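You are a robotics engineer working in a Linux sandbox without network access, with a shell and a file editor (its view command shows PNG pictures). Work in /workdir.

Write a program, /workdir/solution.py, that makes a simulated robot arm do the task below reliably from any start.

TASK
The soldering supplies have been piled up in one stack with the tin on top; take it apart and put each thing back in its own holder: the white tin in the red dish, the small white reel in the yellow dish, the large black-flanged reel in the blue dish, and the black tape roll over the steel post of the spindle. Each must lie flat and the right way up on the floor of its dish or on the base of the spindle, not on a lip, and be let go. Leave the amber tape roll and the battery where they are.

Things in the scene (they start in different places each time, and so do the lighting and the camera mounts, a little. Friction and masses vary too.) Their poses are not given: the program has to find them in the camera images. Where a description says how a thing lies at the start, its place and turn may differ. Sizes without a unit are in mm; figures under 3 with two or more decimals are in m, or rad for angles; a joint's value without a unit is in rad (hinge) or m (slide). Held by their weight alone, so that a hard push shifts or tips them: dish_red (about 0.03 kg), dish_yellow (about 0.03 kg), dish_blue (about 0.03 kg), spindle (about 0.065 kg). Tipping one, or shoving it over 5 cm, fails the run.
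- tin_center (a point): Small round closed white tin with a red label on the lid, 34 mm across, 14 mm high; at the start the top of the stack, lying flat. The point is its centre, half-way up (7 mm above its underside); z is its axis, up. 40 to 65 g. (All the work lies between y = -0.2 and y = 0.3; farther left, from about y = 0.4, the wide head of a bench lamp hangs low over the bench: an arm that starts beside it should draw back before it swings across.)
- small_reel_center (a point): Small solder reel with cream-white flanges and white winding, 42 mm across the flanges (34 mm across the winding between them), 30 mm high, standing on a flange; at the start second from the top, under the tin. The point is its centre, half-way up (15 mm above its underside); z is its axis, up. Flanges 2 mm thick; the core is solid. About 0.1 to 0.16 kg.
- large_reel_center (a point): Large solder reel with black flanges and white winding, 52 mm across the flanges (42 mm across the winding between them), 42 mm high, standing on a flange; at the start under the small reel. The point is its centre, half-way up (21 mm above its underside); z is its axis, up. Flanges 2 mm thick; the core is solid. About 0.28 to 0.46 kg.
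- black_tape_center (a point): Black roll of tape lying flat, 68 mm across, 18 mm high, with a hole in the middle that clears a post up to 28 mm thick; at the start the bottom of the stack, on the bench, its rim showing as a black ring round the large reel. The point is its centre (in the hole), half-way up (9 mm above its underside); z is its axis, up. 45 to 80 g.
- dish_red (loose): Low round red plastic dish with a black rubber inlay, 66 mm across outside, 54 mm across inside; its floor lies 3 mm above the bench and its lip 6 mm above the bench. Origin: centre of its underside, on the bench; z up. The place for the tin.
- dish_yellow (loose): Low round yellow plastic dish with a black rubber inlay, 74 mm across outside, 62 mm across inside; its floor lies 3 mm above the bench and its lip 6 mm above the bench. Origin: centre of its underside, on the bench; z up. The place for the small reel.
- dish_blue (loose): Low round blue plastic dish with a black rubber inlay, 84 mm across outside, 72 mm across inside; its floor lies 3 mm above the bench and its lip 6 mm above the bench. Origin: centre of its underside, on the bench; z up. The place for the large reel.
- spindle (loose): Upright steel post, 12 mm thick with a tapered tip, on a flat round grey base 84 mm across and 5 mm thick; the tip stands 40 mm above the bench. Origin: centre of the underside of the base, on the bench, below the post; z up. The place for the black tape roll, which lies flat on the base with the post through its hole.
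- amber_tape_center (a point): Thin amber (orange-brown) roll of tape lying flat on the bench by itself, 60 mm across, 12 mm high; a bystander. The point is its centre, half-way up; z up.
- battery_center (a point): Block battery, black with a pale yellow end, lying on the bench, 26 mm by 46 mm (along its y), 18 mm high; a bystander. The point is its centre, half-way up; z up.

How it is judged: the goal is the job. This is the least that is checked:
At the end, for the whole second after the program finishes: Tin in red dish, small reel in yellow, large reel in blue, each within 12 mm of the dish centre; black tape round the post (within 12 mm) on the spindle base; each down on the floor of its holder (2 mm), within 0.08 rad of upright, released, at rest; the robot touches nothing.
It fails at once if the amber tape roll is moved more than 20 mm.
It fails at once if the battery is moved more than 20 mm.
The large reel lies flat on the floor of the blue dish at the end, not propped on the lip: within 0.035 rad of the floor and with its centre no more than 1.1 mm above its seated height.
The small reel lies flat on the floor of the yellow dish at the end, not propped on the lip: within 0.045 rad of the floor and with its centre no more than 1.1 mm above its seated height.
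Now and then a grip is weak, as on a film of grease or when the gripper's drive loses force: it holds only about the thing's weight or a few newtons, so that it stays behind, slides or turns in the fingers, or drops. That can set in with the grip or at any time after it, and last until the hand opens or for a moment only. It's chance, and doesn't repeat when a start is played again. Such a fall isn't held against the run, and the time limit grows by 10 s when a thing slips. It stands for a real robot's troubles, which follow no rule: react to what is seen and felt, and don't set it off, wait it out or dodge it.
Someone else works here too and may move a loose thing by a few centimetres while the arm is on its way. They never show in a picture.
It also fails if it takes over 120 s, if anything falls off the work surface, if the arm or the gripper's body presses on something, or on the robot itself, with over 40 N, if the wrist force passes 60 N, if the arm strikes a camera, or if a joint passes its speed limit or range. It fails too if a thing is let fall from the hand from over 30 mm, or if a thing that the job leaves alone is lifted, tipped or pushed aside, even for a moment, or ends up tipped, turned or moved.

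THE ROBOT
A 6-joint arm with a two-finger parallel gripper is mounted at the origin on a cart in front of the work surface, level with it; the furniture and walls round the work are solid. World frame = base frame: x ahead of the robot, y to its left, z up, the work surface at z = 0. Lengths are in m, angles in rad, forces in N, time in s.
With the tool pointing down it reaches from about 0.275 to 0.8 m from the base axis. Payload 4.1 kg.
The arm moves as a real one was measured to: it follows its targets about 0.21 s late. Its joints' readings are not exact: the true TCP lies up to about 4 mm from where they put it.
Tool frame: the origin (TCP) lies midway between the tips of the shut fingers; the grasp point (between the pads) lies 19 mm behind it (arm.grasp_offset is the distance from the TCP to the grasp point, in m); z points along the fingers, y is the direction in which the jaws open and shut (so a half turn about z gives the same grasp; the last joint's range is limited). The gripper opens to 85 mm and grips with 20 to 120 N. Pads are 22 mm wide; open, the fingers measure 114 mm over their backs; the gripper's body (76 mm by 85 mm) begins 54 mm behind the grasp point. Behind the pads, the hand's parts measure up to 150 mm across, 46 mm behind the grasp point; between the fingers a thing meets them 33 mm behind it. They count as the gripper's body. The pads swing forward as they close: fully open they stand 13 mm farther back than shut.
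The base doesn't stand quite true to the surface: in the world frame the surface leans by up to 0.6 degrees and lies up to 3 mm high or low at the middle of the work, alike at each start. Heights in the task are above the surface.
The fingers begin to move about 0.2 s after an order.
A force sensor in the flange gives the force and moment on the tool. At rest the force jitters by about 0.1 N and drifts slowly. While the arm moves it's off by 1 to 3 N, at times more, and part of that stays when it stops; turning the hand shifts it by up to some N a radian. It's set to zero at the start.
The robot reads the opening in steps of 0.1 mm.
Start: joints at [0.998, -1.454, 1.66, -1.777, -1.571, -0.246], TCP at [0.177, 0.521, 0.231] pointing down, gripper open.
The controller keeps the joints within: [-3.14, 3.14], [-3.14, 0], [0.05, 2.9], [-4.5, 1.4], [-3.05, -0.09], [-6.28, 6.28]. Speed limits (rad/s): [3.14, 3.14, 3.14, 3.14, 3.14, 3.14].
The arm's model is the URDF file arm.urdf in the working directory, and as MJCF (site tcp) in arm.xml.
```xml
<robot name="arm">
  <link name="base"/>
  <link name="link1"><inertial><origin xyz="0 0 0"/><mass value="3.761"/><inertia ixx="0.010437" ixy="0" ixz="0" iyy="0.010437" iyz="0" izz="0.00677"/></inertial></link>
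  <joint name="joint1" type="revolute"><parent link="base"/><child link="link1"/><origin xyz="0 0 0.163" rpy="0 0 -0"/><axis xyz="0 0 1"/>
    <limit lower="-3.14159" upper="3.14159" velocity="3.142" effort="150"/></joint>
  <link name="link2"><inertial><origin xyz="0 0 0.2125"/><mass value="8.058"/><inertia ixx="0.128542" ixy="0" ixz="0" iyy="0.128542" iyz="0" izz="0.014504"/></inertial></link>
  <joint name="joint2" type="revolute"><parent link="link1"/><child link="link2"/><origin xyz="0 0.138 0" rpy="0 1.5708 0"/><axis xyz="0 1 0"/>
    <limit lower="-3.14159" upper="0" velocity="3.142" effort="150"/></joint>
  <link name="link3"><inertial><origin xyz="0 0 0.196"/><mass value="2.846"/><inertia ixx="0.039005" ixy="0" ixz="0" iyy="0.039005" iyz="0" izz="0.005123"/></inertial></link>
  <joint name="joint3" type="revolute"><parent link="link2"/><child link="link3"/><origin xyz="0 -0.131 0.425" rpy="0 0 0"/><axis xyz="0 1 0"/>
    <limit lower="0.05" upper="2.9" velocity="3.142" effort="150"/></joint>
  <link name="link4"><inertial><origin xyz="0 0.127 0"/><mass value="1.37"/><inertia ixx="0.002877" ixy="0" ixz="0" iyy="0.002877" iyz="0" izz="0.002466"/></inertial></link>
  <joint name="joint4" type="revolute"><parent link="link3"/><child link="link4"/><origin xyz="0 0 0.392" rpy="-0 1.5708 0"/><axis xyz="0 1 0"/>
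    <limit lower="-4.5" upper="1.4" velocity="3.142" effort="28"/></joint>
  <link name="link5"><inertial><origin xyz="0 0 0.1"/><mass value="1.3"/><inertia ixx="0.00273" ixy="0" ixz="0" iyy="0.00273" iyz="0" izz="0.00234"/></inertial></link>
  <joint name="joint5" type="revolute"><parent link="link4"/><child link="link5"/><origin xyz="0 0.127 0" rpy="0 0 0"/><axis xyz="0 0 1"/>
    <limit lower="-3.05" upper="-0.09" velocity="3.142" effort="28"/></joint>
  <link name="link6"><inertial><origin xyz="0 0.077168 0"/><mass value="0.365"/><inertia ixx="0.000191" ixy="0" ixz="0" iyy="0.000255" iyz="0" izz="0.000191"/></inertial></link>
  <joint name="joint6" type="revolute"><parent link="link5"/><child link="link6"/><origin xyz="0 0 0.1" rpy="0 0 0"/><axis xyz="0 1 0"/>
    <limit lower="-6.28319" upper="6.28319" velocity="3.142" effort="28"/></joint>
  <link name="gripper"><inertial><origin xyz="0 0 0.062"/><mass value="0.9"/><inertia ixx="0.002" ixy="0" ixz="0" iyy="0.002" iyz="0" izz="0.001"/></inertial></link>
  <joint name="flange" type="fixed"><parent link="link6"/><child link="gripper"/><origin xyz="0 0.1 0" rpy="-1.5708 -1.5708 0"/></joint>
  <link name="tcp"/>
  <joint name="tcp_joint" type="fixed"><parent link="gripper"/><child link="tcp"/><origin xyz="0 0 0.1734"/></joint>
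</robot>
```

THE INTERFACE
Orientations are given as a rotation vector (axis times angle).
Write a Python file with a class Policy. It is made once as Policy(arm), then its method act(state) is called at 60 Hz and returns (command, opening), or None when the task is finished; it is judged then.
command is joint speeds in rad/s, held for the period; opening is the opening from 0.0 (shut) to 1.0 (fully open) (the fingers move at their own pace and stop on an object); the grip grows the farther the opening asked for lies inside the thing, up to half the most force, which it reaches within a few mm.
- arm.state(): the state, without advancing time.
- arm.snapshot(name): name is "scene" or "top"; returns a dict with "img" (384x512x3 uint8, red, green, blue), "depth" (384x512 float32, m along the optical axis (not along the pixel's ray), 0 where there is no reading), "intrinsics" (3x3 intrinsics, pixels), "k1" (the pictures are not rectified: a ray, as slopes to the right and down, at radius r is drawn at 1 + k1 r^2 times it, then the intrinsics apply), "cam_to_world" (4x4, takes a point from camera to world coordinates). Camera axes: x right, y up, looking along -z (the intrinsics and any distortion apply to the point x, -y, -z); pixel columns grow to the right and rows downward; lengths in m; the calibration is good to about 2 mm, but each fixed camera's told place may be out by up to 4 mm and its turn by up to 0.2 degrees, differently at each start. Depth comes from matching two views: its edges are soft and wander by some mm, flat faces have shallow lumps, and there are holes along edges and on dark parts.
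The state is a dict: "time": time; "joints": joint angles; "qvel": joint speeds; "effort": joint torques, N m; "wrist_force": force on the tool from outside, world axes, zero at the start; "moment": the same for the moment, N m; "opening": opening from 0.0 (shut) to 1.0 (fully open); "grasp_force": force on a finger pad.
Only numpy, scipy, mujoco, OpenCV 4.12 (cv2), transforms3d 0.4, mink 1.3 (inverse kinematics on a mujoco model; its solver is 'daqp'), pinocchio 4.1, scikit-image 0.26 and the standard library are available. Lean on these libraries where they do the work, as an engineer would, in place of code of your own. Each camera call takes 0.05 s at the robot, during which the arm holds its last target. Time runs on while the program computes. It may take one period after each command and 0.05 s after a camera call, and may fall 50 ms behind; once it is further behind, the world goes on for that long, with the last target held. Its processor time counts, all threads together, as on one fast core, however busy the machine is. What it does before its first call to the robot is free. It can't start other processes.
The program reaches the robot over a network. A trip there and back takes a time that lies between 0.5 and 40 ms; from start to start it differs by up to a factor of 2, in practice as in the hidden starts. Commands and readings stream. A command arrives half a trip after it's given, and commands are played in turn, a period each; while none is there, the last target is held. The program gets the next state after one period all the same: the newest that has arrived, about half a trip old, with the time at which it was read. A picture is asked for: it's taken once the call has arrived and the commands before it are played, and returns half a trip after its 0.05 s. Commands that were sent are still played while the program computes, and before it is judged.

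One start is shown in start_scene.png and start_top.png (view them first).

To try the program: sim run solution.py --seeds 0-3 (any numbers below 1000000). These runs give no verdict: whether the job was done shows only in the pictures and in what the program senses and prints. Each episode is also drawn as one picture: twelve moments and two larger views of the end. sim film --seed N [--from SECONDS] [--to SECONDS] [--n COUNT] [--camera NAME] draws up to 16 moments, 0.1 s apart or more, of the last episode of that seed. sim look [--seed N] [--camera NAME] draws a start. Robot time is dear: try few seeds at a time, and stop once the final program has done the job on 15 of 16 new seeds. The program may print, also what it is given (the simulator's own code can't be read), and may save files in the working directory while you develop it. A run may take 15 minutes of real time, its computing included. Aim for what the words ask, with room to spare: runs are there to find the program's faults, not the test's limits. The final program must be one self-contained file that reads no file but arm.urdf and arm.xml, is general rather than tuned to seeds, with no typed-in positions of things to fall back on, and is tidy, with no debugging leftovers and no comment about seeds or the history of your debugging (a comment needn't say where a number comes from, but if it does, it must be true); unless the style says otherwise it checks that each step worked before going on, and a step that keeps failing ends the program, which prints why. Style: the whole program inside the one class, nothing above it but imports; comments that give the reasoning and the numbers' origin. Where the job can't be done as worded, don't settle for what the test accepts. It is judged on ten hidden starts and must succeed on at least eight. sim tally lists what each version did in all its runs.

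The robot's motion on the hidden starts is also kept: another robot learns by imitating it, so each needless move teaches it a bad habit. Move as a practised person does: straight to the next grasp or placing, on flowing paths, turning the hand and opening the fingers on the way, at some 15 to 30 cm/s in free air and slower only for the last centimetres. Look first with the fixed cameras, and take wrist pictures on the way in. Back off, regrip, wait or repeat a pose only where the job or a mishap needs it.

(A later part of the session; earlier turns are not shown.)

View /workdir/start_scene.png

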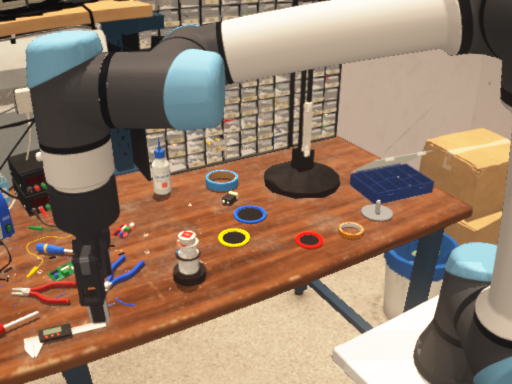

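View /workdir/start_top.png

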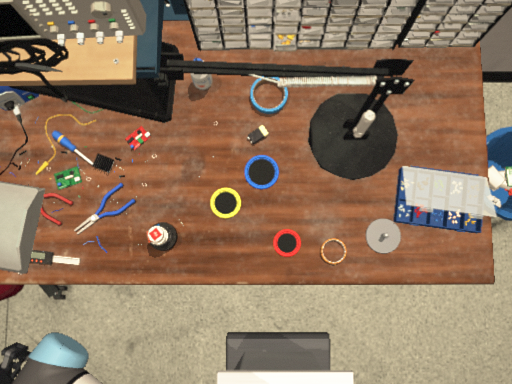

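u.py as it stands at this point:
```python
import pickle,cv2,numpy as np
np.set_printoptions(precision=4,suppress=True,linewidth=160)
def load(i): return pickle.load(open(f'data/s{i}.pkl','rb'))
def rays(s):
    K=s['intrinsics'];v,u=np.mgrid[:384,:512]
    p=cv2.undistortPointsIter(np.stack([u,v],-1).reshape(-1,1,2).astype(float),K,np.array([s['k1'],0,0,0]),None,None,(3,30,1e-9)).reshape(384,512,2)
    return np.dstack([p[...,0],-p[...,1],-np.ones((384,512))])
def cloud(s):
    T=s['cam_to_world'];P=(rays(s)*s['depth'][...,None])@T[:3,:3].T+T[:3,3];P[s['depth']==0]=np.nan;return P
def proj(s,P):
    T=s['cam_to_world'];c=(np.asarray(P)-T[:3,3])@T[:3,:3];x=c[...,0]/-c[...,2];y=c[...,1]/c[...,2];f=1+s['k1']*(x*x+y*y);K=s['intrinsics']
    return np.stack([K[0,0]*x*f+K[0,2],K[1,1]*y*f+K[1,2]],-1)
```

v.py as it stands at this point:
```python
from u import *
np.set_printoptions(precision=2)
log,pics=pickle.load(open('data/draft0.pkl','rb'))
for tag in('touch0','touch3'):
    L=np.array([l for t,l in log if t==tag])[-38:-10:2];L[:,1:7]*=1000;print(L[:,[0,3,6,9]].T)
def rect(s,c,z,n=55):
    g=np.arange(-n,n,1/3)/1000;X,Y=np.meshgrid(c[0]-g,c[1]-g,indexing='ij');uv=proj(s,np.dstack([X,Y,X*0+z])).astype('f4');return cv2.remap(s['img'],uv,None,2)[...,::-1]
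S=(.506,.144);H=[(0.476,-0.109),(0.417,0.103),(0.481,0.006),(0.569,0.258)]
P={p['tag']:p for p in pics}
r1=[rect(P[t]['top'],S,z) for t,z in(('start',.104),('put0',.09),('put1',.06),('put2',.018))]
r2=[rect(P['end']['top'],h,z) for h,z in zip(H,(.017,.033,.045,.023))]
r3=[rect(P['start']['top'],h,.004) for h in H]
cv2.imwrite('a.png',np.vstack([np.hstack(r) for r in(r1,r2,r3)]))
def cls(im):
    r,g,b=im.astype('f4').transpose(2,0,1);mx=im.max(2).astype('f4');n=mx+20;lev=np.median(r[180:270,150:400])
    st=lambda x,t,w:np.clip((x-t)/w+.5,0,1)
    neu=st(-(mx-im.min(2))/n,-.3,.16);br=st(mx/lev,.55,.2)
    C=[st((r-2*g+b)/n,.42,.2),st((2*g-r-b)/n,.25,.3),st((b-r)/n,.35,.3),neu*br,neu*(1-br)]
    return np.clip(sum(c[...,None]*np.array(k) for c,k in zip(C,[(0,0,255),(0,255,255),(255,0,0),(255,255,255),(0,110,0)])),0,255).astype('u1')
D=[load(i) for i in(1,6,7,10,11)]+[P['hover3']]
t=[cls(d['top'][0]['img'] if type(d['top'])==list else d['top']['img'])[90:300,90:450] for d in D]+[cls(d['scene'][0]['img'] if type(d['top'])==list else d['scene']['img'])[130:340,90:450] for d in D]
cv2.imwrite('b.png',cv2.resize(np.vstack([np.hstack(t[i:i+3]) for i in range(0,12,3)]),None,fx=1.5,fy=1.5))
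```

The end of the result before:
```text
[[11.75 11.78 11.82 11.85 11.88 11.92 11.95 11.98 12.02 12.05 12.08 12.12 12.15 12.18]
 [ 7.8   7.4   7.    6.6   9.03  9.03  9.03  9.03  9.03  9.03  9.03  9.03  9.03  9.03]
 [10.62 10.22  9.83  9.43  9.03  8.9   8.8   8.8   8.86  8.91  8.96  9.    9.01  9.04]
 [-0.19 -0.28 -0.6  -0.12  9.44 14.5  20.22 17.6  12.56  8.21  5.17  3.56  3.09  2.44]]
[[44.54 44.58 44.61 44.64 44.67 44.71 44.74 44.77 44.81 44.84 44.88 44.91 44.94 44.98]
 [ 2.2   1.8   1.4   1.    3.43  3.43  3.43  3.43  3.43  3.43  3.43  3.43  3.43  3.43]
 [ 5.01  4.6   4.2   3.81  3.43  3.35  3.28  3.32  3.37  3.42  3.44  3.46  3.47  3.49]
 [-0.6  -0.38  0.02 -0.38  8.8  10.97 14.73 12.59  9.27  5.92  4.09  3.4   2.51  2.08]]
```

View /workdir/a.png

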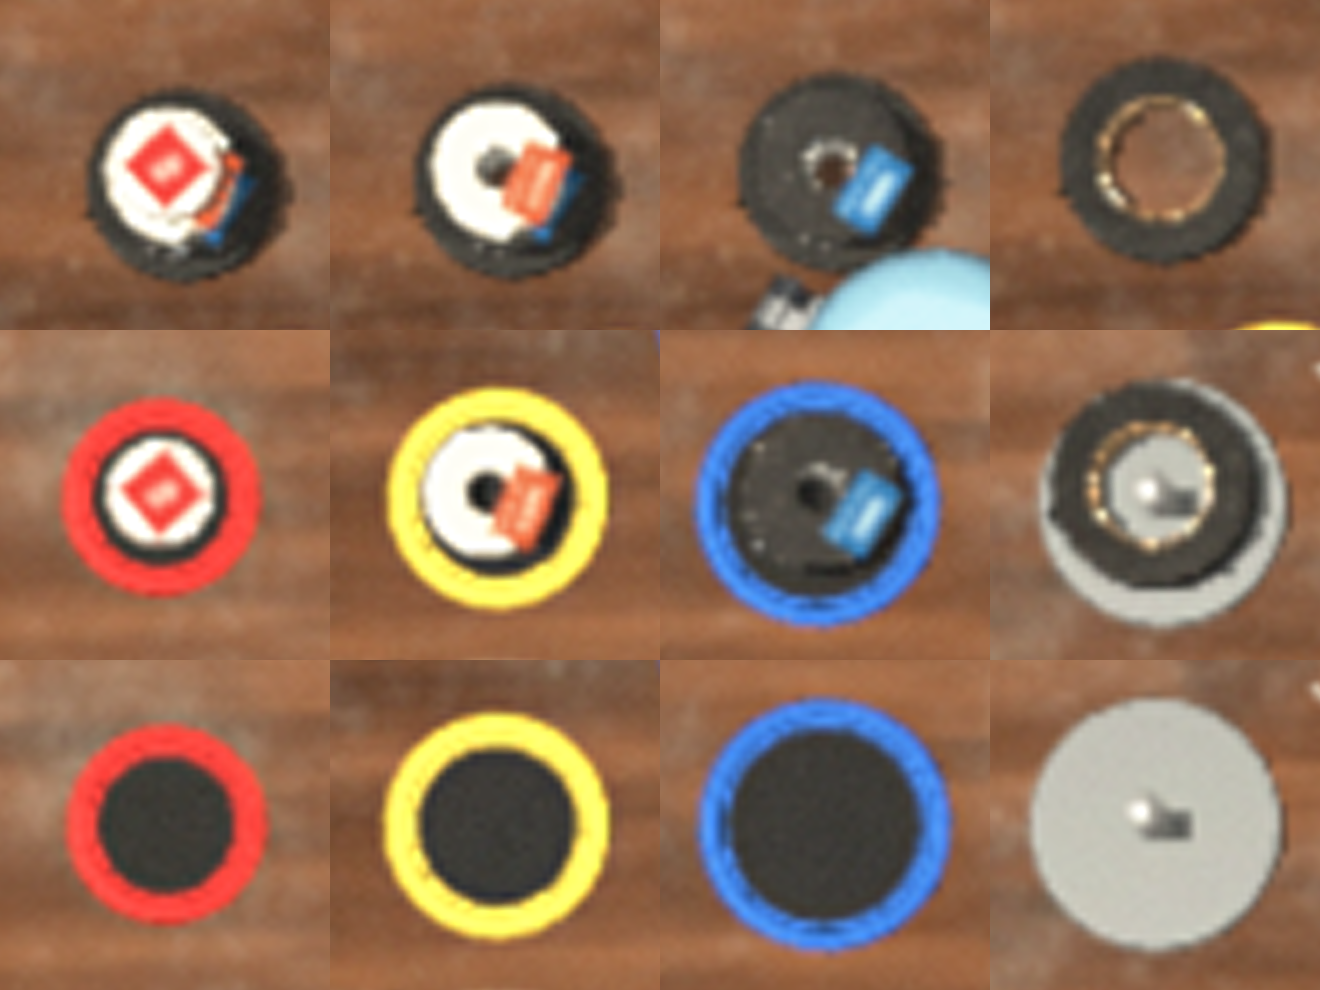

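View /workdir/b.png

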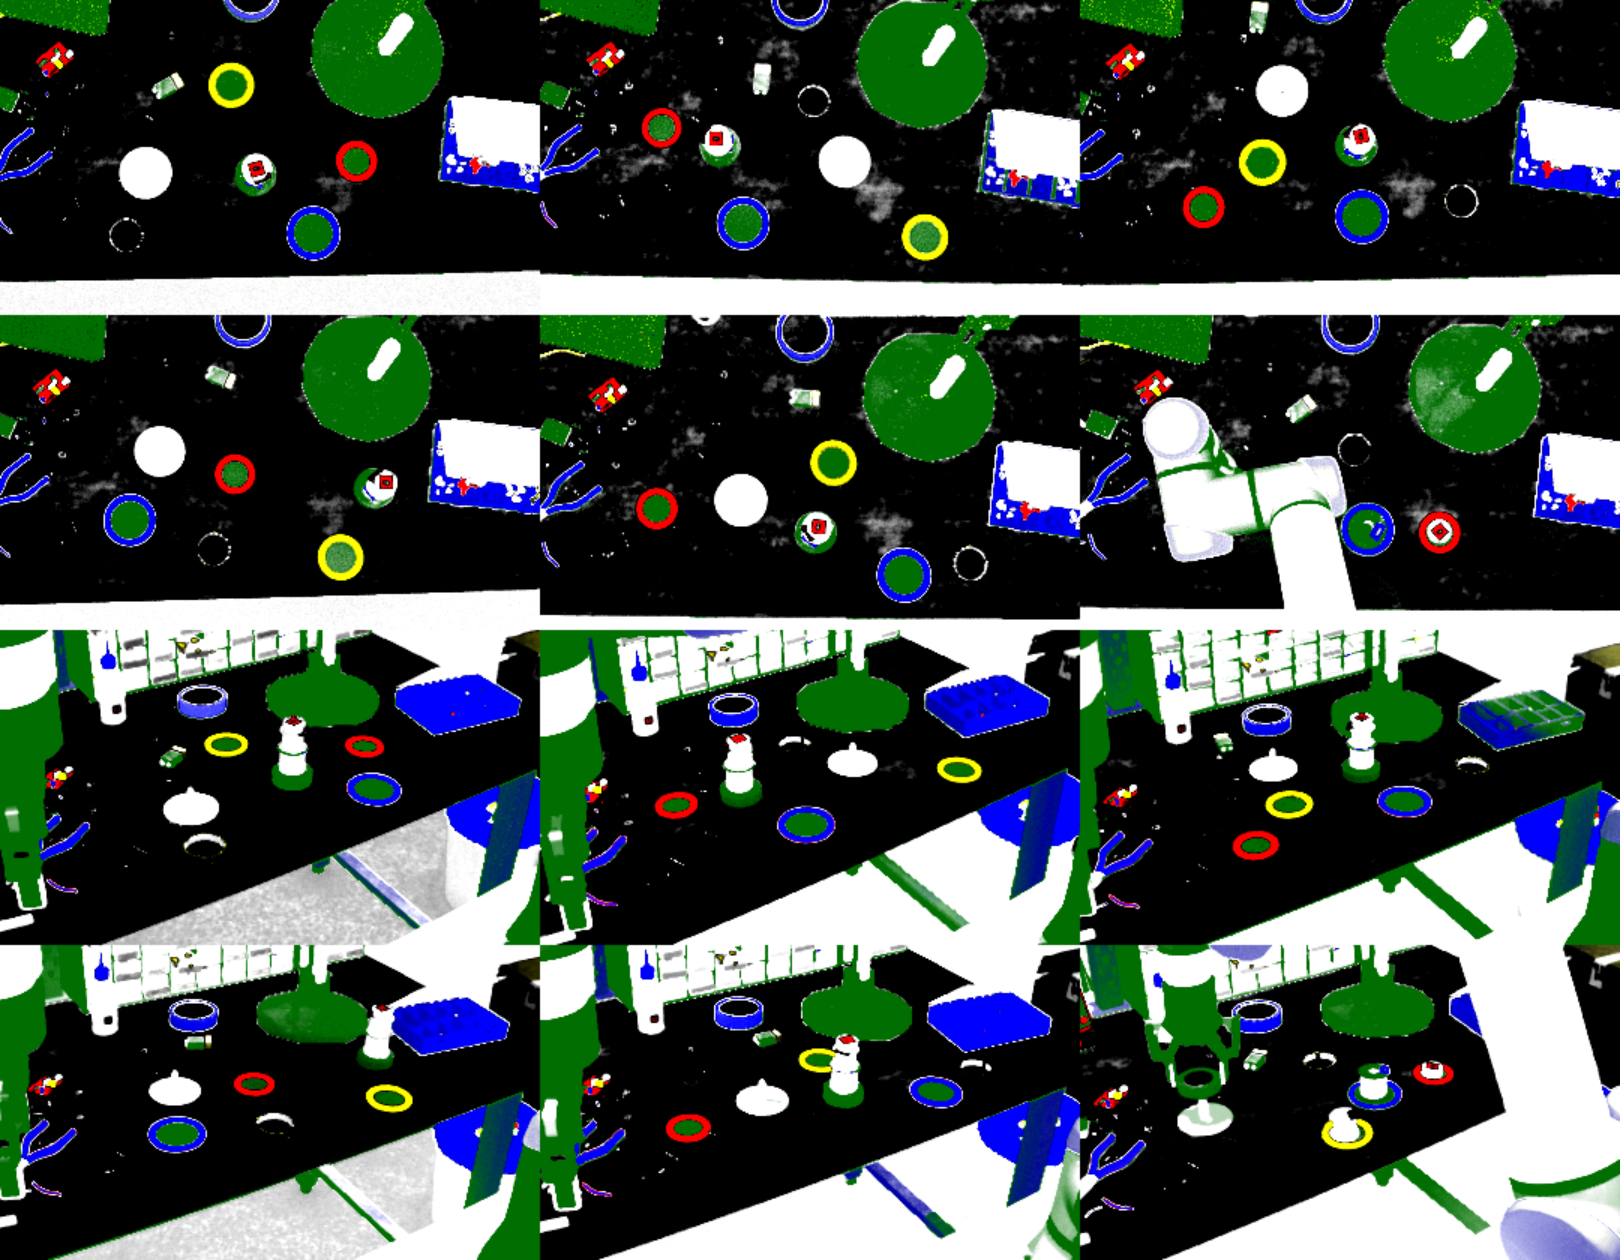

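```bash
cd /workdir; cat > solution.py <<'E'
from collections import deque
from types import SimpleNamespace

import cv2
import mujoco
import numpy as np
from scipy.optimize import least_squares
from scipy.spatial.transform import Rotation


class Policy:
    """Takes the stack apart from the top and puts each thing in its holder."""

    DT = 1 / 60
    STROKE = 0.085
    HOLDER = {"tin": "red dish", "small reel": "yellow dish",
              "large reel": "blue dish", "tape": "spindle"}
    SIZE = {"tin": (0.017, 0.014), "small reel": (0.021, 0.030),
            "large reel": (0.026, 0.042), "tape": (0.034, 0.018),
            "red dish": (0.033, 0.006), "yellow dish": (0.037, 0.006),
            "blue dish": (0.042, 0.006), "spindle": (0.042, 0.005)}
    FLOOR = {"red dish": 0.003, "yellow dish": 0.003, "blue dish": 0.003, "spindle": 0.005}
    POST = (0.006, 0.040)
    GRIP_HEIGHT = {"tin": 0.0035, "small reel": 0.004, "large reel": 0.008, "tape": -0.002}
    LOOKS = {
        "tin": (None, [(17, 0, 14, "light", "light"), (11, 14, 14, None, "red")]),
        "small reel": ("-light", [(21, 0, 2, "light", "light"), (17, 2, 28, "light", None),
                                  (21, 28, 30, "light", "light"), (6, 30, 30, None, "-light")]),
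        "large reel": ("-light", [(26, 0, 2, "dark", "dark"), (21, 2, 40, "light", None),
                                  (26, 40, 42, "dark", "dark"), (8, 42, 42, None, "-dark")]),
        "tape": ("-dark", [(34, 0, 18, "dark", "dark"), (21, 18, 18, None, "-dark")]),
        "red dish": ("-red", [(33, 0, 5, "red", "red"), (22.5, 4, 4, None, "-red")]),
        "yellow dish": ("-yellow", [(37, 0, 5, "yellow", "yellow"), (26.5, 4, 4, None, "-yellow")]),
        "blue dish": ("-blue", [(42, 0, 5, "blue", "blue"), (31.5, 4, 4, None, "-blue")]),
        "spindle": ("-light", [(42, 0, 5, "light", "light"), (7, 5, 40, None, None)]),
    }
    MIDDLE = np.array([0.52, 0.05])
    HALF_AREA = np.array([0.17, 0.31])
    CRUISE, NEAR, CREEP, ACCEL, TURN = 0.28, 0.12, 0.012, 1.0, 1.5

    class GiveUp(Exception):
        """A step keeps failing; the message says which."""

    def __init__(self, arm):
        cv2.setNumThreads(0)
        self.arm = arm
        self.model = mujoco.MjModel.from_xml_path("arm.xml")
        self.data = mujoco.MjData(self.model)
        self.steps = self.job()
        self.opening = 1.0
        self.speed = 0.0
        self.recent_fz = deque(maxlen=30)
        self.mount = {"top": np.zeros(6), "scene": np.zeros(6)}
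        self.exposure = {}
        self.plane = np.zeros(3)
        self.offset = np.zeros(3)
        self.touches = []
        self.sightings = 0
        self.where = {}
        self.placed, self.confirmed = set(), set()

    def act(self, state):
        self.state = state
        self.recent_fz.append(state["wrist_force"][2])
        try:
            next(self.steps)
        except StopIteration:
            return None
        except self.GiveUp as reason:
            print(f"Stopped: {reason}")
            return None
        speeds = (self.solve_joints() - self.joints) / self.DT
        speeds /= max(1.0, np.abs(speeds).max() / 2.2)
        self.joints = self.joints + speeds * self.DT
        return speeds, self.opening

    def report(self, text):
        print(f"{self.state['time']:.1f} s: {text}")

    # ---------------------------------------------------------------- the job

    def job(self):
        self.joints = np.array(self.state["joints"])
        self.target, axes = self.tool_pose(self.joints)
        self.yaw = np.arctan2(axes[1, 1], axes[0, 1])
        self.first_look()
        tries = dict.fromkeys(self.HOLDER, 0)
        while left := [name for name in self.HOLDER if name not in self.placed]:
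            name = left[0]
            tries[name] += 1
            if tries[name] > 5:
                raise self.GiveUp(f"the {name} is not in the {self.HOLDER[name]} after five tries")
            if name not in self.where:
                yield from self.search(name)
            if (yield from self.pick(name)):
                yield from self.place(name)
            if len(self.placed) == len(self.HOLDER):
                yield from self.finish()
        self.report("all four things are in their holders")

    def pick(self, name):
        radius, height = self.SIZE[name]
        gap = self.gap(name)
        grasp = self.grasp_point(name)
        yaw = self.choose_yaw([grasp, self.seat_point(name)], gap, self.facing_yaw(grasp))
        above = self.up(height - self.GRIP_HEIGHT[name] + 0.012)
        self.opening = gap / self.STROKE
        for _ in range(3):
            yield from self.follow(self.arch(grasp + above, yaw, gap), yaw, end_speed=0.08)
            if not self.track(name):
                return False
            planned, grasp = grasp, self.grasp_point(name)
            if np.linalg.norm(grasp - planned) < 0.007:
                break
            self.report(f"the {name} has moved")
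            yaw = self.choose_yaw([grasp], gap, yaw)
        else:
            return False

        free = np.median(self.recent_fz)
        if (yield from self.follow(self.descent(grasp), top_speed=self.NEAR,
                                   until=lambda: self.state["wrist_force"][2] > free + 8)):
            self.report(f"a finger met something on the way down to the {name}")
            self.target = self.tcp() + self.up(0.003)
            del self.where[name]
            return False
        yield from self.wait(0.4, lambda: self.tcp()[2] < grasp[2] + 0.008)
        self.opening = (2 * radius - 0.014) / self.STROKE
        yield from self.wait(0.7, lambda: self.state["grasp_force"] > 20)
        yield from self.wait(0.03)
        width = self.state["opening"] * self.STROKE
        if not self.holds(name) or width > 2 * radius + 0.002:
            self.report(f"the fingers stopped at {width * 1000:.0f} mm, which is not the {name}")
            yield from self.let_go(name)
            del self.where[name]
            return False
        if self.state["grasp_force"] < 15:
            self.report(f"the grip on the {name} is weak; gripping again")
            yield from self.let_go(name)
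            return False
        self.align_hand(name)
        return True

    def place(self, name):
        holder = self.HOLDER[name]
        gap = self.gap(name)
        origin = self.where.pop(name)
        hang = self.GRIP_HEIGHT[name]
        above = self.up(0.050 if holder == "spindle" else 0.035)
        seat = self.seat_point(name)

        def lost():
            return not self.holds(name)

        for _ in range(4):
            yaw = self.choose_yaw([seat], gap, self.yaw)
            if (yield from self.follow(self.arch(seat + above, yaw, gap, name), yaw,
                                       end_speed=0.08, until=lost)):
                break
            view = self.look("scene")
            sag = self.sag(name, view)
            if not self.track(holder, view):
                yield from self.search(holder, name)
            planned, seat = seat, self.seat_point(name)
            if np.linalg.norm(seat + above - self.target) < 0.006:
                break
            self.report(f"the {holder} has moved {np.linalg.norm(seat - planned) * 1000:.0f} mm")
        else:
            raise self.GiveUp(f"the {holder} does not stay in one place")

        free = np.median(self.recent_fz)

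        def landed():
            return lost() or self.state["wrist_force"][2] > free + 5

        doubt = (0.004 if self.touches else 0.005) + sag
        if not lost() and not (yield from self.follow(self.descent(seat + self.up(doubt)), top_speed=self.NEAR,
                                                      end_speed=self.CREEP, until=landed)):
            yield from self.follow(np.linspace(self.target, seat - self.up(0.012), 30),
                                   top_speed=self.CREEP, until=landed)
        if lost():
            self.report(f"the {name} slipped out of the fingers")
            yield from self.let_go(name)
            yield from self.wait(0.3)
            fit = self.locate(name, [self.look("scene")], origin, 0.02)
            if fit.found and np.linalg.norm(fit.at - origin) < 0.008:
                self.where[name] = fit.at
            return
        self.target = self.tcp()
        error = self.target[2] - seat[2]
        if error > 0.015 + sag:
            self.report(f"the {name} met something {error * 1000:.0f} mm above its seat")
        self.touches.append(error)
        self.opening = gap / self.STROKE
        yield
        self.where[name] = self.where[holder] + self.up(self.FLOOR[holder])
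        self.placed.add(name)
        self.survey()
        yield from self.let_go(name)

    def let_go(self, name):
        self.opening = self.gap(name) / self.STROKE
        clear = 2 * self.SIZE[name][0] / self.STROKE
        if not (yield from self.wait(1.5, lambda: self.state["opening"] > clear and self.state["grasp_force"] < 1)):
            raise self.GiveUp(f"the fingers do not open from the {name}")

    def finish(self):
        yield from self.follow(np.linspace(self.target, self.target + self.up(0.08), 30))
        yield from self.wait(0.2)
        self.survey()
        if self.placed - self.confirmed:
            yield from self.stand_back()
            self.survey()

    def stand_back(self, held=None):
        spot = np.array([0.27, 0.20, 0.17])
        yield from self.follow(self.arch(spot, self.yaw, self.STROKE, held))
        yield from self.wait(0.2)

    def search(self, name, held=None):
        self.report(f"looking for the {name}")
        yield from self.stand_back(held)
        for _ in range(3):
            views = [self.look("top"), self.look("scene")]
            fits = [self.locate(name, views, self.on_bench(self.MIDDLE), self.HALF_AREA + 0.05)]
            if name in self.HOLDER:
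                fits += [self.locate(name, views, at + self.up(self.FLOOR.get(other, self.SIZE[other][1])), 0.05)
                         for other, at in self.where.items()]
            best = max(fits, key=lambda fit: fit.score)
            if best.found:
                self.where[name] = best.at
                return
            yield from self.wait(0.5)
        raise self.GiveUp(f"the {name} is nowhere to be seen lying flat")

    # ------------------------------------------------------ keeping track

    def first_look(self):
        top, scene = self.look("top"), self.look("scene")
        self.eye = scene.origin
        self.plane[:2] = np.mean([self.fit_bench(view)[:2] for view in (top, scene)], axis=0)
        pairs = []
        under_tin = sum(self.SIZE[name][1] for name in self.HOLDER) - self.SIZE["tin"][1]
        for name in ["tin", *self.FLOOR]:
            start = self.on_bench(self.MIDDLE) + self.up(under_tin if name == "tin" else 0)
            fit = self.locate(name, [top], start, self.HALF_AREA)
            if not fit.found:
                raise self.GiveUp(f"the top camera does not show the {name}")
            self.where[name] = fit.at
            other = self.locate(name, [scene], fit.at, 0.03)
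            if other.found and other.seen > 0.8:
                face = self.up(self.SIZE[name][1])
                pairs.append((fit.at + face, other.at + face))
        if pairs:
            self.register(top, scene, np.array(pairs))
        for name in self.where:
            self.where[name] = self.locate(name, [top], self.where[name], 0.012).at
        below = self.where["tin"]
        for name in list(self.HOLDER)[1:]:
            below = self.where[name] = below - self.up(self.SIZE[name][1])
        self.map_clutter(top)

    def register(self, top, scene, pairs):
        spread = np.array(2 * (3 * [0.0023] + 3 * [0.002]) + [0.0017])

        def misfit(x):
            change = x * spread
            hits = []
            for view, points, d in zip((top, scene), pairs.swapaxes(0, 1), change[:12].reshape(2, 6)):
                rays = points - view.origin
                rays = rays + np.cross(d[3:], rays)
                origin = view.origin + d[:3]
                hits.append(origin[:2] + rays[:, :2] * (points[:, 2:] + change[12] - origin[2]) / rays[:, 2:])
            return np.r_[x, (hits[0] - hits[1]).ravel() / 0.001]

        change = least_squares(misfit, np.zeros(13), method="lm", ftol=1e-3).x * spread
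        self.plane[2] = change[12]
        for at in self.where.values():
            at[2] += change[12]
        for view, d in zip((top, scene), change[:12].reshape(2, 6)):
            self.mount[view.name] = d
            self.correct(view)

    def track(self, name, scene=None):
        views = [scene or self.look("scene")]
        fit = self.locate(name, views, self.where[name], 0.07)
        if not fit.found or fit.seen < 0.5:
            views.append(self.look("top"))
            fit = self.locate(name, views, self.where[name], 0.07)
        return self.update(name, views, fit)

    def update(self, name, views, fit):
        if fit.found:
            shift = fit.at - self.where[name]
            trust = 1.0 if np.linalg.norm(shift) > 0.007 or fit.seen_from_top > 0.8 else 0.3
            self.where[name] = self.where[name] + trust * shift
        elif self.locate(name, views, self.where[name], 0).missing:
            self.report(f"the {name} is not where it was")
            del self.where[name]
        return name in self.where

    def survey(self):
        views = [self.look("top"), self.look("scene")]
        for name, holder in self.HOLDER.items():
            dish = self.locate(holder, views, self.where[holder], 0.07)
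            if dish.found:
                self.update(holder, views, dish)
            if name not in self.placed:
                continue
            seat = self.where[holder] + self.up(self.FLOOR[holder])
            fit = self.locate(name, views, seat, 0.03)
            off = np.linalg.norm(fit.at - seat)
            if fit.found and off < 0.009:
                self.where[name] = fit.at
                self.confirmed.add(name)
            elif dish.found and (fit.missing or fit.found and fit.seen > 0.8):
                self.report(f"the {name} does not sit properly in the {holder}")
                self.placed.discard(name)
                self.confirmed.discard(name)
                del self.where[name]
        for name in [name for name in self.HOLDER if name not in self.placed and name in self.where][:1]:
            fit = self.locate(name, views, self.where[name], 0.02)
            if fit.found and fit.seen > 0.8:
                self.where[name] = fit.at

    def align_hand(self, name):
        view = self.look("scene")
        expected = view.tcp - self.offset - self.up(self.GRIP_HEIGHT[name])
        fit = self.locate(name, [view], np.r_[expected[:2], self.where[name][2]], 0.012)
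        if fit.found and fit.seen > 0.8 and abs(self.facing_yaw(view.tcp) - self.yaw) < 0.7:
            jaws = np.array([np.cos(self.yaw), np.sin(self.yaw), 0])
            self.sightings += 1
            self.offset += jaws * (jaws @ (expected - fit.at)) / self.sightings

    def sag(self, name, view):
        expected = view.tcp - self.offset - self.up(self.GRIP_HEIGHT[name])
        fit = self.locate(name, [view], expected, 0.045)
        most = min(0.025, self.SIZE[name][1] - self.GRIP_HEIGHT[name] - 0.004)
        if not fit.found or fit.seen < 0.6:
            return most
        ray = expected - view.origin
        sag = (fit.at - expected)[:2] @ ray[:2] * ray[2] / (ray[:2] @ ray[:2])
        return min(sag + 0.002, most) if sag > 0.002 else 0.0

    # ------------------------------------------------------------- seeing

    def look(self, name):
        shot = self.arm.snapshot(name)
        pose = shot["cam_to_world"]
        view = SimpleNamespace(name=name, img=shot["img"], depth=shot["depth"], k=shot["intrinsics"],
                               k1=shot["k1"], axes=pose[:3, :3], origin=pose[:3, 3],
                               tcp=self.tool_pose(self.arm.state()["joints"])[0])
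        self.correct(view)
        if name not in self.exposure:
            pixels, _ = self.project(view, self.grid(self.on_bench(self.MIDDLE), self.HALF_AREA, 0.01))
            self.exposure[name] = float(np.median(cv2.remap(view.img, pixels, None, cv2.INTER_NEAREST)[..., 0]))
        return view

    def correct(self, view):
        change = self.mount[view.name]
        view.origin = view.origin + change[:3]
        view.axes = Rotation.from_rotvec(change[3:]).as_matrix() @ view.axes

    @staticmethod
    def grid(centre, half, step):
        nx, ny = np.round(np.broadcast_to(half, 2) / step).astype(int)
        points = np.empty((2 * nx + 1, 2 * ny + 1, 3), np.float32)
        points[..., 0] = centre[0] + step * np.arange(-nx, nx + 1)[:, None]
        points[..., 1] = centre[1] + step * np.arange(-ny, ny + 1)
        points[..., 2] = centre[2]
        return points

    @staticmethod
    def project(view, points):
        turn = np.diag([1, -1, -1]) @ view.axes.T
        x, y, depth = cv2.split(cv2.transform(points, np.c_[turn, -turn @ view.origin]))
        x, y = x / depth, y / depth
        bend = 1 + float(view.k1) * (x * x + y * y)
        return cv2.transform(cv2.merge([x * bend, y * bend]), view.k[:2]), depth

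    def surface(self, view, points):
        pixels, expected = self.project(view, points)
        depth = cv2.remap(view.depth, pixels, None, cv2.INTER_NEAREST)
        return view.origin + (points - view.origin) * (np.where(depth > 0, depth, np.nan) / expected)[..., None]

    def fit_bench(self, view):
        points = self.surface(view, self.grid([*self.MIDDLE, 0], self.HALF_AREA, 0.008)).reshape(-1, 3)
        points = points[np.abs(points[:, 2]) < 0.02]
        terms = np.c_[points[:, :2] - self.MIDDLE, np.ones(len(points))]
        plane = np.array([0, 0, np.median(points[:, 2])])
        for _ in range(3):
            near = np.abs(terms @ plane - points[:, 2]) < 0.009
            plane = np.linalg.lstsq(terms[near], points[near, 2], rcond=None)[0]
        return plane

    def map_clutter(self, top):
        cells = self.grid(self.on_bench(self.MIDDLE), self.HALF_AREA + 0.1, 0.003)
        picture = cv2.remap(top.img, self.project(top, cells)[0], None, cv2.INTER_LINEAR)
        points = self.surface(top, cells)
        points[..., 2] -= self.fit_bench(top)[2]
        odd = (cv2.absdiff(picture, cv2.medianBlur(picture, 31)).max(axis=2) > 45) & (np.abs(points[..., 2]) < 0.025)
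        tall = (points[..., 2] > 0.02) & (points[..., 2] < 0.25)
        points = np.r_[cells[odd] + self.up(0.018), points[tall]]
        for name, at in self.where.items():
            points = points[np.linalg.norm(points[:, :2] - at[:2], axis=1) > self.SIZE[name][0] + (0.02 if name == "tape" else 0.008)]
        _, keep = np.unique(np.round(points / 0.008) @ [1, 1e3, 1e6], return_index=True)
        self.clutter = np.c_[points[keep], np.full(len(keep), 0.003)]

    def colours(self, view, points):
        pixels, expected = self.project(view, points)
        r, g, b = cv2.split(cv2.remap(view.img, pixels, None, cv2.INTER_LINEAR).astype(np.float32))
        depth = cv2.remap(view.depth, pixels, None, cv2.INTER_NEAREST)
        hidden = (depth > 0) & (depth < expected - 0.06)
        visible = 1 - cv2.dilate(hidden.astype(np.float32), np.ones((3, 3)))
        most, least = np.maximum(np.maximum(r, g), b), np.minimum(np.minimum(r, g), b)
        scale = most + 20

        def over(value, limit, width):
            return np.clip((value - limit) / width + 0.5, 0, 1)

        grey = 1 - over((most - least) / scale, 0.28, 0.16)
        bright = over(most / self.exposure[view.name], 0.58, 0.2)
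        return visible, {"red": over((r - 2 * g + b) / scale, 0.45, 0.2),
                         "yellow": over((2 * g - r - b) / scale, 0.3, 0.3),
                         "blue": over((b - r) / scale, 0.35, 0.3),
                         "light": grey * bright * (depth < expected + 0.3), "dark": grey * (1 - bright)}

    def sketch(self, name, view, at, half, step):
        border, cylinders = self.LOOKS[name]
        cells = self.grid(np.zeros(3), half, step) * 1000
        x, y = cells[:, :1, 0], cells[:1, :, 1]
        ex, ey, ez = ((view.origin - at) * 1000).tolist()
        face = self.SIZE[name][1] * 1000

        def cover(radius, low, high):
            a, b = ((ez - face) / (ez - z) for z in (low, high))
            scale = np.clip(1 - (x * ex + y * ey) / (ex * ex + ey * ey), a, b)
            distance = np.sqrt((x - ex * (1 - scale)) ** 2 + (y - ey * (1 - scale)) ** 2)
            return np.clip((radius * scale - distance) / (step * 1000) + 0.5, 0, 1)

        coats = [(border, cover(radius + 5, low, high)) for radius, low, high, _, _ in cylinders if high > low]
        for radius, low, high, side, lid in cylinders:
            if high > low:
                coats.append((side, cover(radius, low, high)))
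            coats.append((lid, cover(radius, high, high)))
        areas = {}
        for label, coat in coats:
            for area in areas.values():
                area *= 1 - coat
            if label:
                areas[label] = areas.get(label, 0) + coat
        return {label: area for label, area in areas.items() if area.sum() * step ** 2 > 150e-6}

    def match(self, name, views, near, reach, step):
        radius, height = self.SIZE[name]
        spots = self.grid(near, reach, step)
        reach = (np.array(spots.shape[:2]) // 2) * step
        score, parts = 0, []
        for view in views:
            ray = view.origin - near
            half = np.ceil((radius + 0.006 + height * np.abs(ray[:2]) / ray[2]) / step) * step
            areas = self.sketch(name, view, near, half, step)
            visible, colours = self.colours(view, self.grid(near + self.up(height), reach + half, step))
            shown = [label for label in areas if label in colours]
            body = sum(areas[label] for label in shown)
            for label in shown:
                weights = 2 * areas[label] - body - areas.get("-" + label, 0)
                weights /= areas[label].sum() * len(shown)
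                score = score + cv2.matchTemplate(colours[label] * visible, weights, cv2.TM_CCORR)
            parts.append((view.name, visible, body / body.sum()))
        i, j = np.unravel_index(np.argmax(score), score.shape)
        seen = {camera: float((visible[i:i + len(body), j:j + body.shape[1]] * body).sum())
                for camera, visible, body in parts}
        at = near + self.on_bench(spots[i, j]) - self.on_bench(near)
        return at, float(score[i, j]), seen

    def locate(self, name, views, near, reach):
        if np.any(reach):
            near, _, _ = self.match(name, views, near, reach, 0.003)
        if np.max(reach) > 0.1:
            near, _, _ = self.match(name, views, near, 0.015, 0.003)
        at, score, seen = self.match(name, views, near, 0.004, 0.001)
        total = sum(seen.values())
        return SimpleNamespace(at=at, score=score, seen=total, seen_from_top=seen.get("top", 0),
                               found=total > 0.25 and score > 0.35 * total,
                               missing=total > 0.5 and score < 0.15 * total)

    # ----------------------------------------------------------- geometry

    @staticmethod
    def up(height):
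        return np.array([0, 0, height])

    def on_bench(self, point):
        return np.r_[point[:2], self.plane @ np.r_[point[:2] - self.MIDDLE, 1]]

    def gap(self, name):
        return min(self.STROKE, 2 * self.SIZE[name][0] + 0.028)

    def grasp_point(self, name):
        return self.where[name] + self.offset + self.up(self.GRIP_HEIGHT[name])

    def seat_point(self, name):
        holder = self.HOLDER[name]
        return self.where[holder] + self.offset + self.up(self.FLOOR[holder] + self.GRIP_HEIGHT[name])

    def holds(self, name):
        return self.state["opening"] * self.STROKE > 2 * self.SIZE[name][0] - 0.011

    def facing_yaw(self, point):
        yaw = np.arctan2(point[1] - self.eye[1], point[0] - self.eye[0]) + np.pi / 2
        return yaw + np.pi * np.round((self.yaw - yaw) / np.pi)

    def clearance(self, points, yaw, gap, held=None):
        posts = [[*(at + self.up(self.SIZE[name][1])), self.SIZE[name][0]] for name, at in self.where.items()]
        if "spindle" in self.where:
            posts.append([*(self.where["spindle"] + self.up(self.POST[1])), self.POST[0]])
        points = np.asarray(points) - self.offset
        near = np.all((self.clutter[:, :2] > points.min(axis=0)[:2] - 0.1)
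                      & (self.clutter[:, :2] < points.max(axis=0)[:2] + 0.1), axis=1)
        posts = np.r_[posts, self.clutter[near]]
        dx, dy, dz = (posts[:, k] - points[:, k, None] for k in range(3))
        cos, sin = np.reshape(np.cos(yaw), (-1, 1)), np.reshape(np.sin(yaw), (-1, 1))
        along, across = np.abs(dx * cos + dy * sin), np.abs(dy * cos - dx * sin)
        boxes = [(gap / 2 + 0.015, 0.012, 0.003), (gap / 4 + 0.054, 0.02, 0.045), (0.043, 0.038, 0.07)]
        gaps = [np.maximum(np.maximum(along - length, across - width) - posts[:, 3], bottom - dz)
                for length, width, bottom in boxes]
        if held:
            gaps.append(np.maximum(np.hypot(dx, dy) - self.SIZE[held][0] - posts[:, 3], -self.GRIP_HEIGHT[held] - dz))
        gaps = np.min(gaps, axis=0)
        return np.where(np.hypot(dx, dy) < 0.012 * (posts[:, 3] > 0.003), 1, gaps).min(axis=1), gaps.min(axis=1)

    def choose_yaw(self, points, gap, wanted):
        turns = np.radians(np.arange(-90, 91, 10))
        room = sum(np.minimum(self.clearance([point] * len(turns), wanted + turns, gap)[0], 0.015) for point in points)
        return wanted + turns[np.argmax(room - 0.004 * np.abs(turns))]

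    def arch(self, goal, yaw, gap, held=None):
        start = self.target
        column = start + np.outer(np.arange(0, 0.12, 0.003), [0, 0, 1])
        foot = column[np.argmax(self.clearance(column, self.yaw, gap, held)[1] > 0.006)]
        span = np.linalg.norm(goal[:2] - start[:2])
        if span < 0.007:
            return np.linspace(start, goal, 30)
        u = np.linspace(0, 1, 61)[:, None]
        across = (1 - np.cos(np.pi * u)) / 2
        for rise in min(0.025, span / 5) + np.arange(0, 0.12, 0.012):
            path = foot + (goal - foot) * across + self.up(rise) * (1 - np.abs(2 * u - 1) ** 3)
            if start[1] > 0.38:
                path[:, 0] = foot[0] + (goal[0] - foot[0]) * across[:, 0] ** 3
            room = self.clearance(path[::3], self.yaw + (yaw - self.yaw) * across[::3], gap, held)[1]
            ends = np.minimum(room[0] + 0.15 * span * across[::3, 0], room[-1] + 0.15 * span * (1 - across[::3, 0]))
            if np.all(room > np.minimum(ends - 0.002, 0.02)):
                break
        return np.r_[np.linspace(start, foot, 12), path]

    def descent(self, goal):
        u = np.linspace(0, 1, 40)[:, None]
        sideways = 1 - np.clip(1 - 2.5 * u, 0, 1) ** 2
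        return self.target + (goal - self.target) * np.c_[sideways, sideways, u]

    # ------------------------------------------------------------- moving

    def follow(self, path, yaw=None, top_speed=CRUISE, end_speed=0.0, until=None):
        path = path[np.r_[True, np.linalg.norm(np.diff(path, axis=0), axis=1) > 1e-6]]
        if len(path) < 3:
            return False
        first_yaw, turn = self.yaw, 0 if yaw is None else yaw - self.yaw
        legs = np.diff(path, axis=0)
        lengths = np.linalg.norm(legs, axis=1)
        bends = np.linalg.norm(np.diff(legs / lengths[:, None], axis=0), axis=1) * 2 / (lengths[1:] + lengths[:-1])
        speed = np.minimum(top_speed, np.r_[self.speed, np.sqrt(1.5 * self.ACCEL / (bends + 1e-6)), end_speed])
        for i, length in enumerate(lengths):
            speed[i + 1] = min(speed[i + 1], np.sqrt(speed[i] ** 2 + 2 * self.ACCEL * length))
        for i, length in reversed(list(enumerate(lengths))):
            speed[i] = min(speed[i], np.sqrt(speed[i + 1] ** 2 + 1.2 * self.ACCEL * length))
        times = np.r_[0, np.cumsum(2 * lengths / (speed[1:] + speed[:-1]))]
        count = int(np.ceil(max(times[-1], 1.5 * abs(turn) / self.TURN) / self.DT))
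        for u in np.arange(1, count + 1) / count:
            self.target = np.array([np.interp(u * times[-1], times, axis) for axis in path.T])
            self.yaw = first_yaw + turn * u * u * (3 - 2 * u)
            yield
            if until and until():
                self.speed = 0.0
                return True
        self.speed = end_speed
        return False

    def wait(self, seconds, until=None):
        for _ in range(round(seconds / self.DT)):
            if until and until():
                return True
            yield
        return False

    def tcp(self):
        return self.tool_pose(self.state["joints"])[0]

    def tool_pose(self, joints):
        self.data.qpos[:] = joints
        mujoco.mj_kinematics(self.model, self.data)
        site = self.data.site("tcp")
        return site.xpos.copy(), site.xmat.reshape(3, 3).copy()

    def solve_joints(self):
        cos, sin = np.cos(self.yaw), np.sin(self.yaw)
        wanted = np.array([[-sin, cos, 0], [cos, sin, 0], [0, 0, -1]])
        joints, jacobian = self.joints.copy(), np.zeros((6, 6))
        for _ in range(2):
            position, axes = self.tool_pose(joints)
            mujoco.mj_comPos(self.model, self.data)
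            mujoco.mj_jacSite(self.model, self.data, jacobian[:3], jacobian[3:], self.model.site("tcp").id)
            error = np.r_[self.target - position, Rotation.from_matrix(wanted @ axes.T).as_rotvec()]
            joints += np.linalg.solve(jacobian, error)
        return joints
E
cat > off.py <<'E'
from u import *
import time
from solution import Policy
np.set_printoptions(precision=1)
class Arm:
    def snapshot(s,n): x=s.d[n]; return x[0] if type(x)==list else x
    def state(s): return s.d['st']
def f(fit,ref): return '%s %.2f/%.2f'%((fit.at-ref)[:2]*1000,fit.score,fit.seen)
for i in range(12):
    a=Arm();a.d=load(i);p=Policy(a);t=time.process_time();p.first_look();t=time.process_time()-t
    V=[p.look('top'),p.look('scene')]
    print(i,'%.3f'%t,p.plane*1000,len(p.clutter),' | '.join('%.2f '%p.locate(n,V[:1],p.where[n],.02).score+f(p.locate(n,V[1:],p.where[n],.07),p.where[n]) for n in['tin',*p.FLOOR]))
log,pics=pickle.load(open('data/draft0.pkl','rb'));P={p['tag']:p for p in pics}
a=Arm();a.d=P['start'];p=Policy(a);p.first_look()
for i,n in enumerate(p.HOLDER):
    h=p.HOLDER[n];seat=p.where[h]+p.up(p.FLOOR[h])
    for tag,m,ref in[('put%d'%(i-1) if i else 'start',n,p.where[n]),('over%d'%i,n,p.where[n]),('pre%d'%i,n,p.where[n]),('grip%d'%i,n,p.where[n]),('hover%d'%i,n,None),('hover%d'%i,h,p.where[h]),('put%d'%i,n,seat),('put%d'%i,h,p.where[h]),('end',n,seat),('end',h,p.where[h])]:
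        a.d=P[tag];V=[p.look('top'),p.look('scene')]
        if ref is None: ref=V[0].tcp-p.up([.004,.006,.008,-.002][i])
        t=time.process_time();print(tag,m,*[f(p.locate(m,v,ref,.04),ref) for v in(V[:1],V[1:],V)],'%.3f'%((time.process_time()-t)/4),sep='\t')
E
python3 off.py
```

```text
0 0.061 [ 6.7 -4.1 -0.4] 1970 0.68 [ 0. -1.] 0.60/1.00 | 0.89 [ 0. -1.] 0.83/1.00 | 0.86 [ 1. -1.] 0.84/1.00 | 0.87 [-1.  0.] 0.80/1.00 | 0.95 [-1.  0.] 0.96/1.00
1 0.053 [ 2.  -1.6  0.1] 1847 0.67 [-1.  0.] 0.50/1.00 | 0.89 [1. 0.] 0.82/1.00 | 0.85 [ 0. -1.] 0.82/1.00 | 0.87 [0. 1.] 0.78/1.00 | 0.97 [0. 0.] 0.93/1.00
2 0.057 [ 6.3 -3.4 -0.6] 1979 0.67 [0. 0.] 0.72/1.00 | 0.89 [0. 0.] 0.84/1.00 | 0.84 [0. 0.] 0.83/1.00 | 0.87 [-1.  0.] 0.81/1.00 | 0.98 [-1.  0.] 0.94/1.00
3 0.059 [ 6.6 -6.9  0.1] 1942 0.69 [0. 0.] 0.68/1.00 | 0.89 [0. 0.] 0.85/1.00 | 0.81 [0. 0.] 0.83/1.00 | 0.84 [-1.  0.] 0.79/1.00 | 0.95 [0. 0.] 0.90/0.95
4 0.051 [ 8.2 -6.4  0.2] 1984 0.66 [0. 0.] 0.65/1.00 | 0.86 [0. 1.] 0.84/1.00 | 0.84 [ 1. -2.] 0.82/1.00 | 0.87 [-1.  1.] 0.82/1.00 | 0.97 [1. 0.] 0.93/1.00
5 0.056 [ 1.7 -4.4 -0.4] 1906 0.69 [-1.  1.] 0.52/1.00 | 0.85 [ 1. -1.] 0.77/1.00 | 0.84 [0. 0.] 0.77/1.00 | 0.84 [-1.  1.] 0.76/1.00 | 0.97 [0. 0.] 0.93/1.00
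6 0.058 [ 7.1 -8.3  0.7] 1900 0.71 [ 1. -1.] 0.75/1.00 | 0.84 [1. 0.] 0.82/1.00 | 0.88 [ 0. -1.] 0.80/1.00 | 0.87 [0. 0.] 0.84/1.00 | 0.95 [0. 0.] 0.96/1.00
7 0.062 [ 5.  -6.9 -0.2] 1835 0.71 [0. 0.] 0.53/1.00 | 0.89 [0. 1.] 0.82/1.00 | 0.85 [0. 0.] 0.82/1.00 | 0.88 [-1.  1.] 0.75/1.00 | 0.97 [0. 0.] 0.93/1.00
8 0.057 [ 8.4 -5.6  0.4] 1922 0.66 [-1.  0.] 0.57/1.00 | 0.79 [ 1. -1.] 0.83/1.00 | 0.83 [1. 0.] 0.81/1.00 | 0.83 [1. 0.] 0.77/1.00 | 0.97 [ 1. -1.] 0.92/1.00
9 0.057 [ 4.5 -6.7 -0.1] 1970 0.67 [ 0. -1.] 0.66/1.00 | 0.88 [ 0. -1.] 0.85/1.00 | 0.86 [0. 0.] 0.81/1.00 | 0.86 [0. 0.] 0.80/1.00 | 0.96 [1. 1.] 0.95/1.00
10 0.056 [ 4.8 -2.6  0.2] 1969 0.64 [-1.  0.] 0.52/1.00 | 0.88 [0. 0.] 0.84/1.00 | 0.85 [1. 0.] 0.80/1.00 | 0.85 [0. 0.] 0.82/1.00 | 0.97 [1. 0.] 0.92/1.00
11 0.056 [ 3.6 -8.1 -0.1] 2006 0.71 [0. 0.] 0.73/1.00 | 0.89 [0. 0.] 0.85/1.00 | 0.85 [-1.  1.] 0.60/0.80 | 0.89 [0. 0.] 0.79/1.00 | 0.97 [0. 1.] 0.95/1.00
start	tin	[0. 0.] 0.68/1.00	[0. 0.] 0.60/1.00	[0. 0.] 1.29/2.00	0.002
over0	tin	[ 43. -16.] 0.05/0.09	[ 0. -1.] 0.63/1.00	[ 0. -1.] 0.63/1.00	0.002
pre0	tin	[ 43. -19.] 0.07/0.12	[ 0. -1.] 0.63/1.00	[ 0. -1.] 0.63/1.00	0.002
grip0	tin	[ 43. -18.] 0.08/0.16	[2. 2.] 0.64/1.00	[2. 2.] 0.64/1.00	0.002
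hover0	tin	[-13.  33.] 0.18/0.82	[-7.  4.] 0.62/1.00	[-7.  4.] 0.65/1.08	0.002
hover0	red dish	[0. 0.] 0.20/0.24	[0. 0.] 0.84/1.00	[0. 0.] 1.04/1.24	0.002
put0	tin	[35. -6.] 0.21/0.56	[1. 1.] 0.64/1.00	[1. 1.] 0.64/1.29	0.002
put0	red dish	[0. 0.] 0.10/0.33	[-1.  0.] 0.68/1.00	[-1.  0.] 0.78/1.32	0.002
end	tin	[1. 1.] 0.68/1.00	[1. 1.] 0.66/1.00	[1. 1.] 1.34/2.00	0.002
end	red dish	[0. 0.] 0.78/1.00	[0. 0.] 0.70/1.00	[0. 0.] 1.47/2.00	0.002
put0	small reel	[2. 5.] 0.49/1.00	[-41.  21.] 0.74/1.00	[1. 2.] 1.11/2.00	0.002
over1	small reel	[-37. -34.] 0.02/0.15	[-42.  21.] 0.75/1.00	[-42.  21.] 0.75/1.00	0.002
pre1	small reel	[ 43. -22.] 0.14/0.36	[-42.  21.] 0.76/1.00	[-42.  21.] 0.76/1.00	0.002
grip1	small reel	[ 43. -21.] 0.09/0.22	[-43.  24.] 0.72/1.00	[-43.  24.] 0.72/1.00	0.002
hover1	small reel	[ 39. -21.] 0.17/0.44	[-6. 10.] 0.66/1.00	[-6. 10.] 0.66/1.00	0.002
hover1	yellow dish	[27. 26.] 0.00/0.25	[0. 0.] 0.84/1.00	[0. 0.] 0.84/1.01	0.002
put1	small reel	[ 26. -28.] 0.19/0.44	[0. 4.] 0.77/1.00	[0. 4.] 0.77/1.00	0.002
put1	yellow dish	[ 4. 19.] 0.00/0.14	[0. 0.] 0.67/1.00	[0. 0.] 0.67/1.01	0.002
end	small reel	[2. 4.] 0.58/1.00	[1. 4.] 0.77/1.00	[1. 4.] 1.34/2.00	0.002
end	yellow dish	[0. 1.] 0.86/1.00	[0. 0.] 0.70/1.00	[0. 0.] 1.55/2.00	0.002
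put1	large reel	[  0. -11.] 0.54/1.00	[-1.  0.] 0.40/0.95	[-1.  0.] 0.85/1.95	0.004
over2	large reel	[ -4. -43.] 0.32/0.49	[-1. -1.] 0.51/1.00	[-1. -1.] 0.51/1.00	0.004
pre2	large reel	[-16. -43.] 0.43/0.59	[-1. -1.] 0.75/1.00	[ 0. -2.] 0.77/1.04	0.004
grip2	large reel	[-16. -43.] 0.32/0.61	[1. 3.] 0.64/1.00	[1. 3.] 0.64/1.00	0.004
hover2	large reel	[33. 34.] 0.14/0.53	[-6.  3.] 0.58/1.00	[-6.  3.] 0.58/1.00	0.004
hover2	blue dish	[0. 1.] 0.09/0.21	[-1.  0.] 0.76/1.00	[-1.  0.] 0.84/1.20	0.002
put2	large reel	[40. 42.] 0.12/0.68	[0. 3.] 0.63/1.00	[0. 3.] 0.63/1.00	0.004
put2	blue dish	[-9.  3.] 0.03/0.14	[0. 0.] 0.61/0.90	[0. 0.] 0.64/1.01	0.002
end	large reel	[-4. -2.] 0.51/1.00	[1. 2.] 0.71/1.00	[1. 2.] 1.15/2.00	0.004
end	blue dish	[0. 0.] 0.72/1.00	[0. 0.] 0.66/0.89	[0. 0.] 1.37/1.89	0.002
put2	tape	[ 2. -3.] 0.71/1.00	[ 1. -2.] 0.30/1.00	[ 2. -3.] 1.01/2.00	0.002
over3	tape	[ -8. -40.] 0.07/0.40	[ 0. -1.] 0.36/1.00	[ 2. -5.] 0.38/1.09	0.002
pre3	tape	[-19. -35.] 0.15/0.37	[ 1. -2.] 0.72/1.00	[ 1. -2.] 0.74/1.04	0.002
grip3	tape	[-18. -35.] 0.14/0.47	[4. 1.] 0.74/1.00	[4. 1.] 0.77/1.08	0.002
hover3	tape	[18.  1.] 0.12/0.31	[-5.  3.] 0.70/1.00	[-6.  4.] 0.71/1.12	0.002
hover3	spindle	[ 30. -34.] 0.09/0.83	[-1.  0.] 0.77/1.00	[-1.  0.] 0.81/1.22	0.002
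put3	tape	[28.  5.] 0.11/0.38	[2. 1.] 0.73/1.00	[1. 1.] 0.76/1.31	0.002
put3	spindle	[ 43. -35.] 0.10/0.92	[-5.  2.] 0.33/1.00	[-2.  0.] 0.37/1.29	0.002
end	tape	[3. 0.] 0.70/1.00	[1. 1.] 0.69/1.00	[2. 1.] 1.38/2.00	0.002
end	spindle	[-1.  0.] 0.57/1.00	[-4.  1.] 0.36/1.00	[-1.  0.] 0.93/2.00	0.002
```

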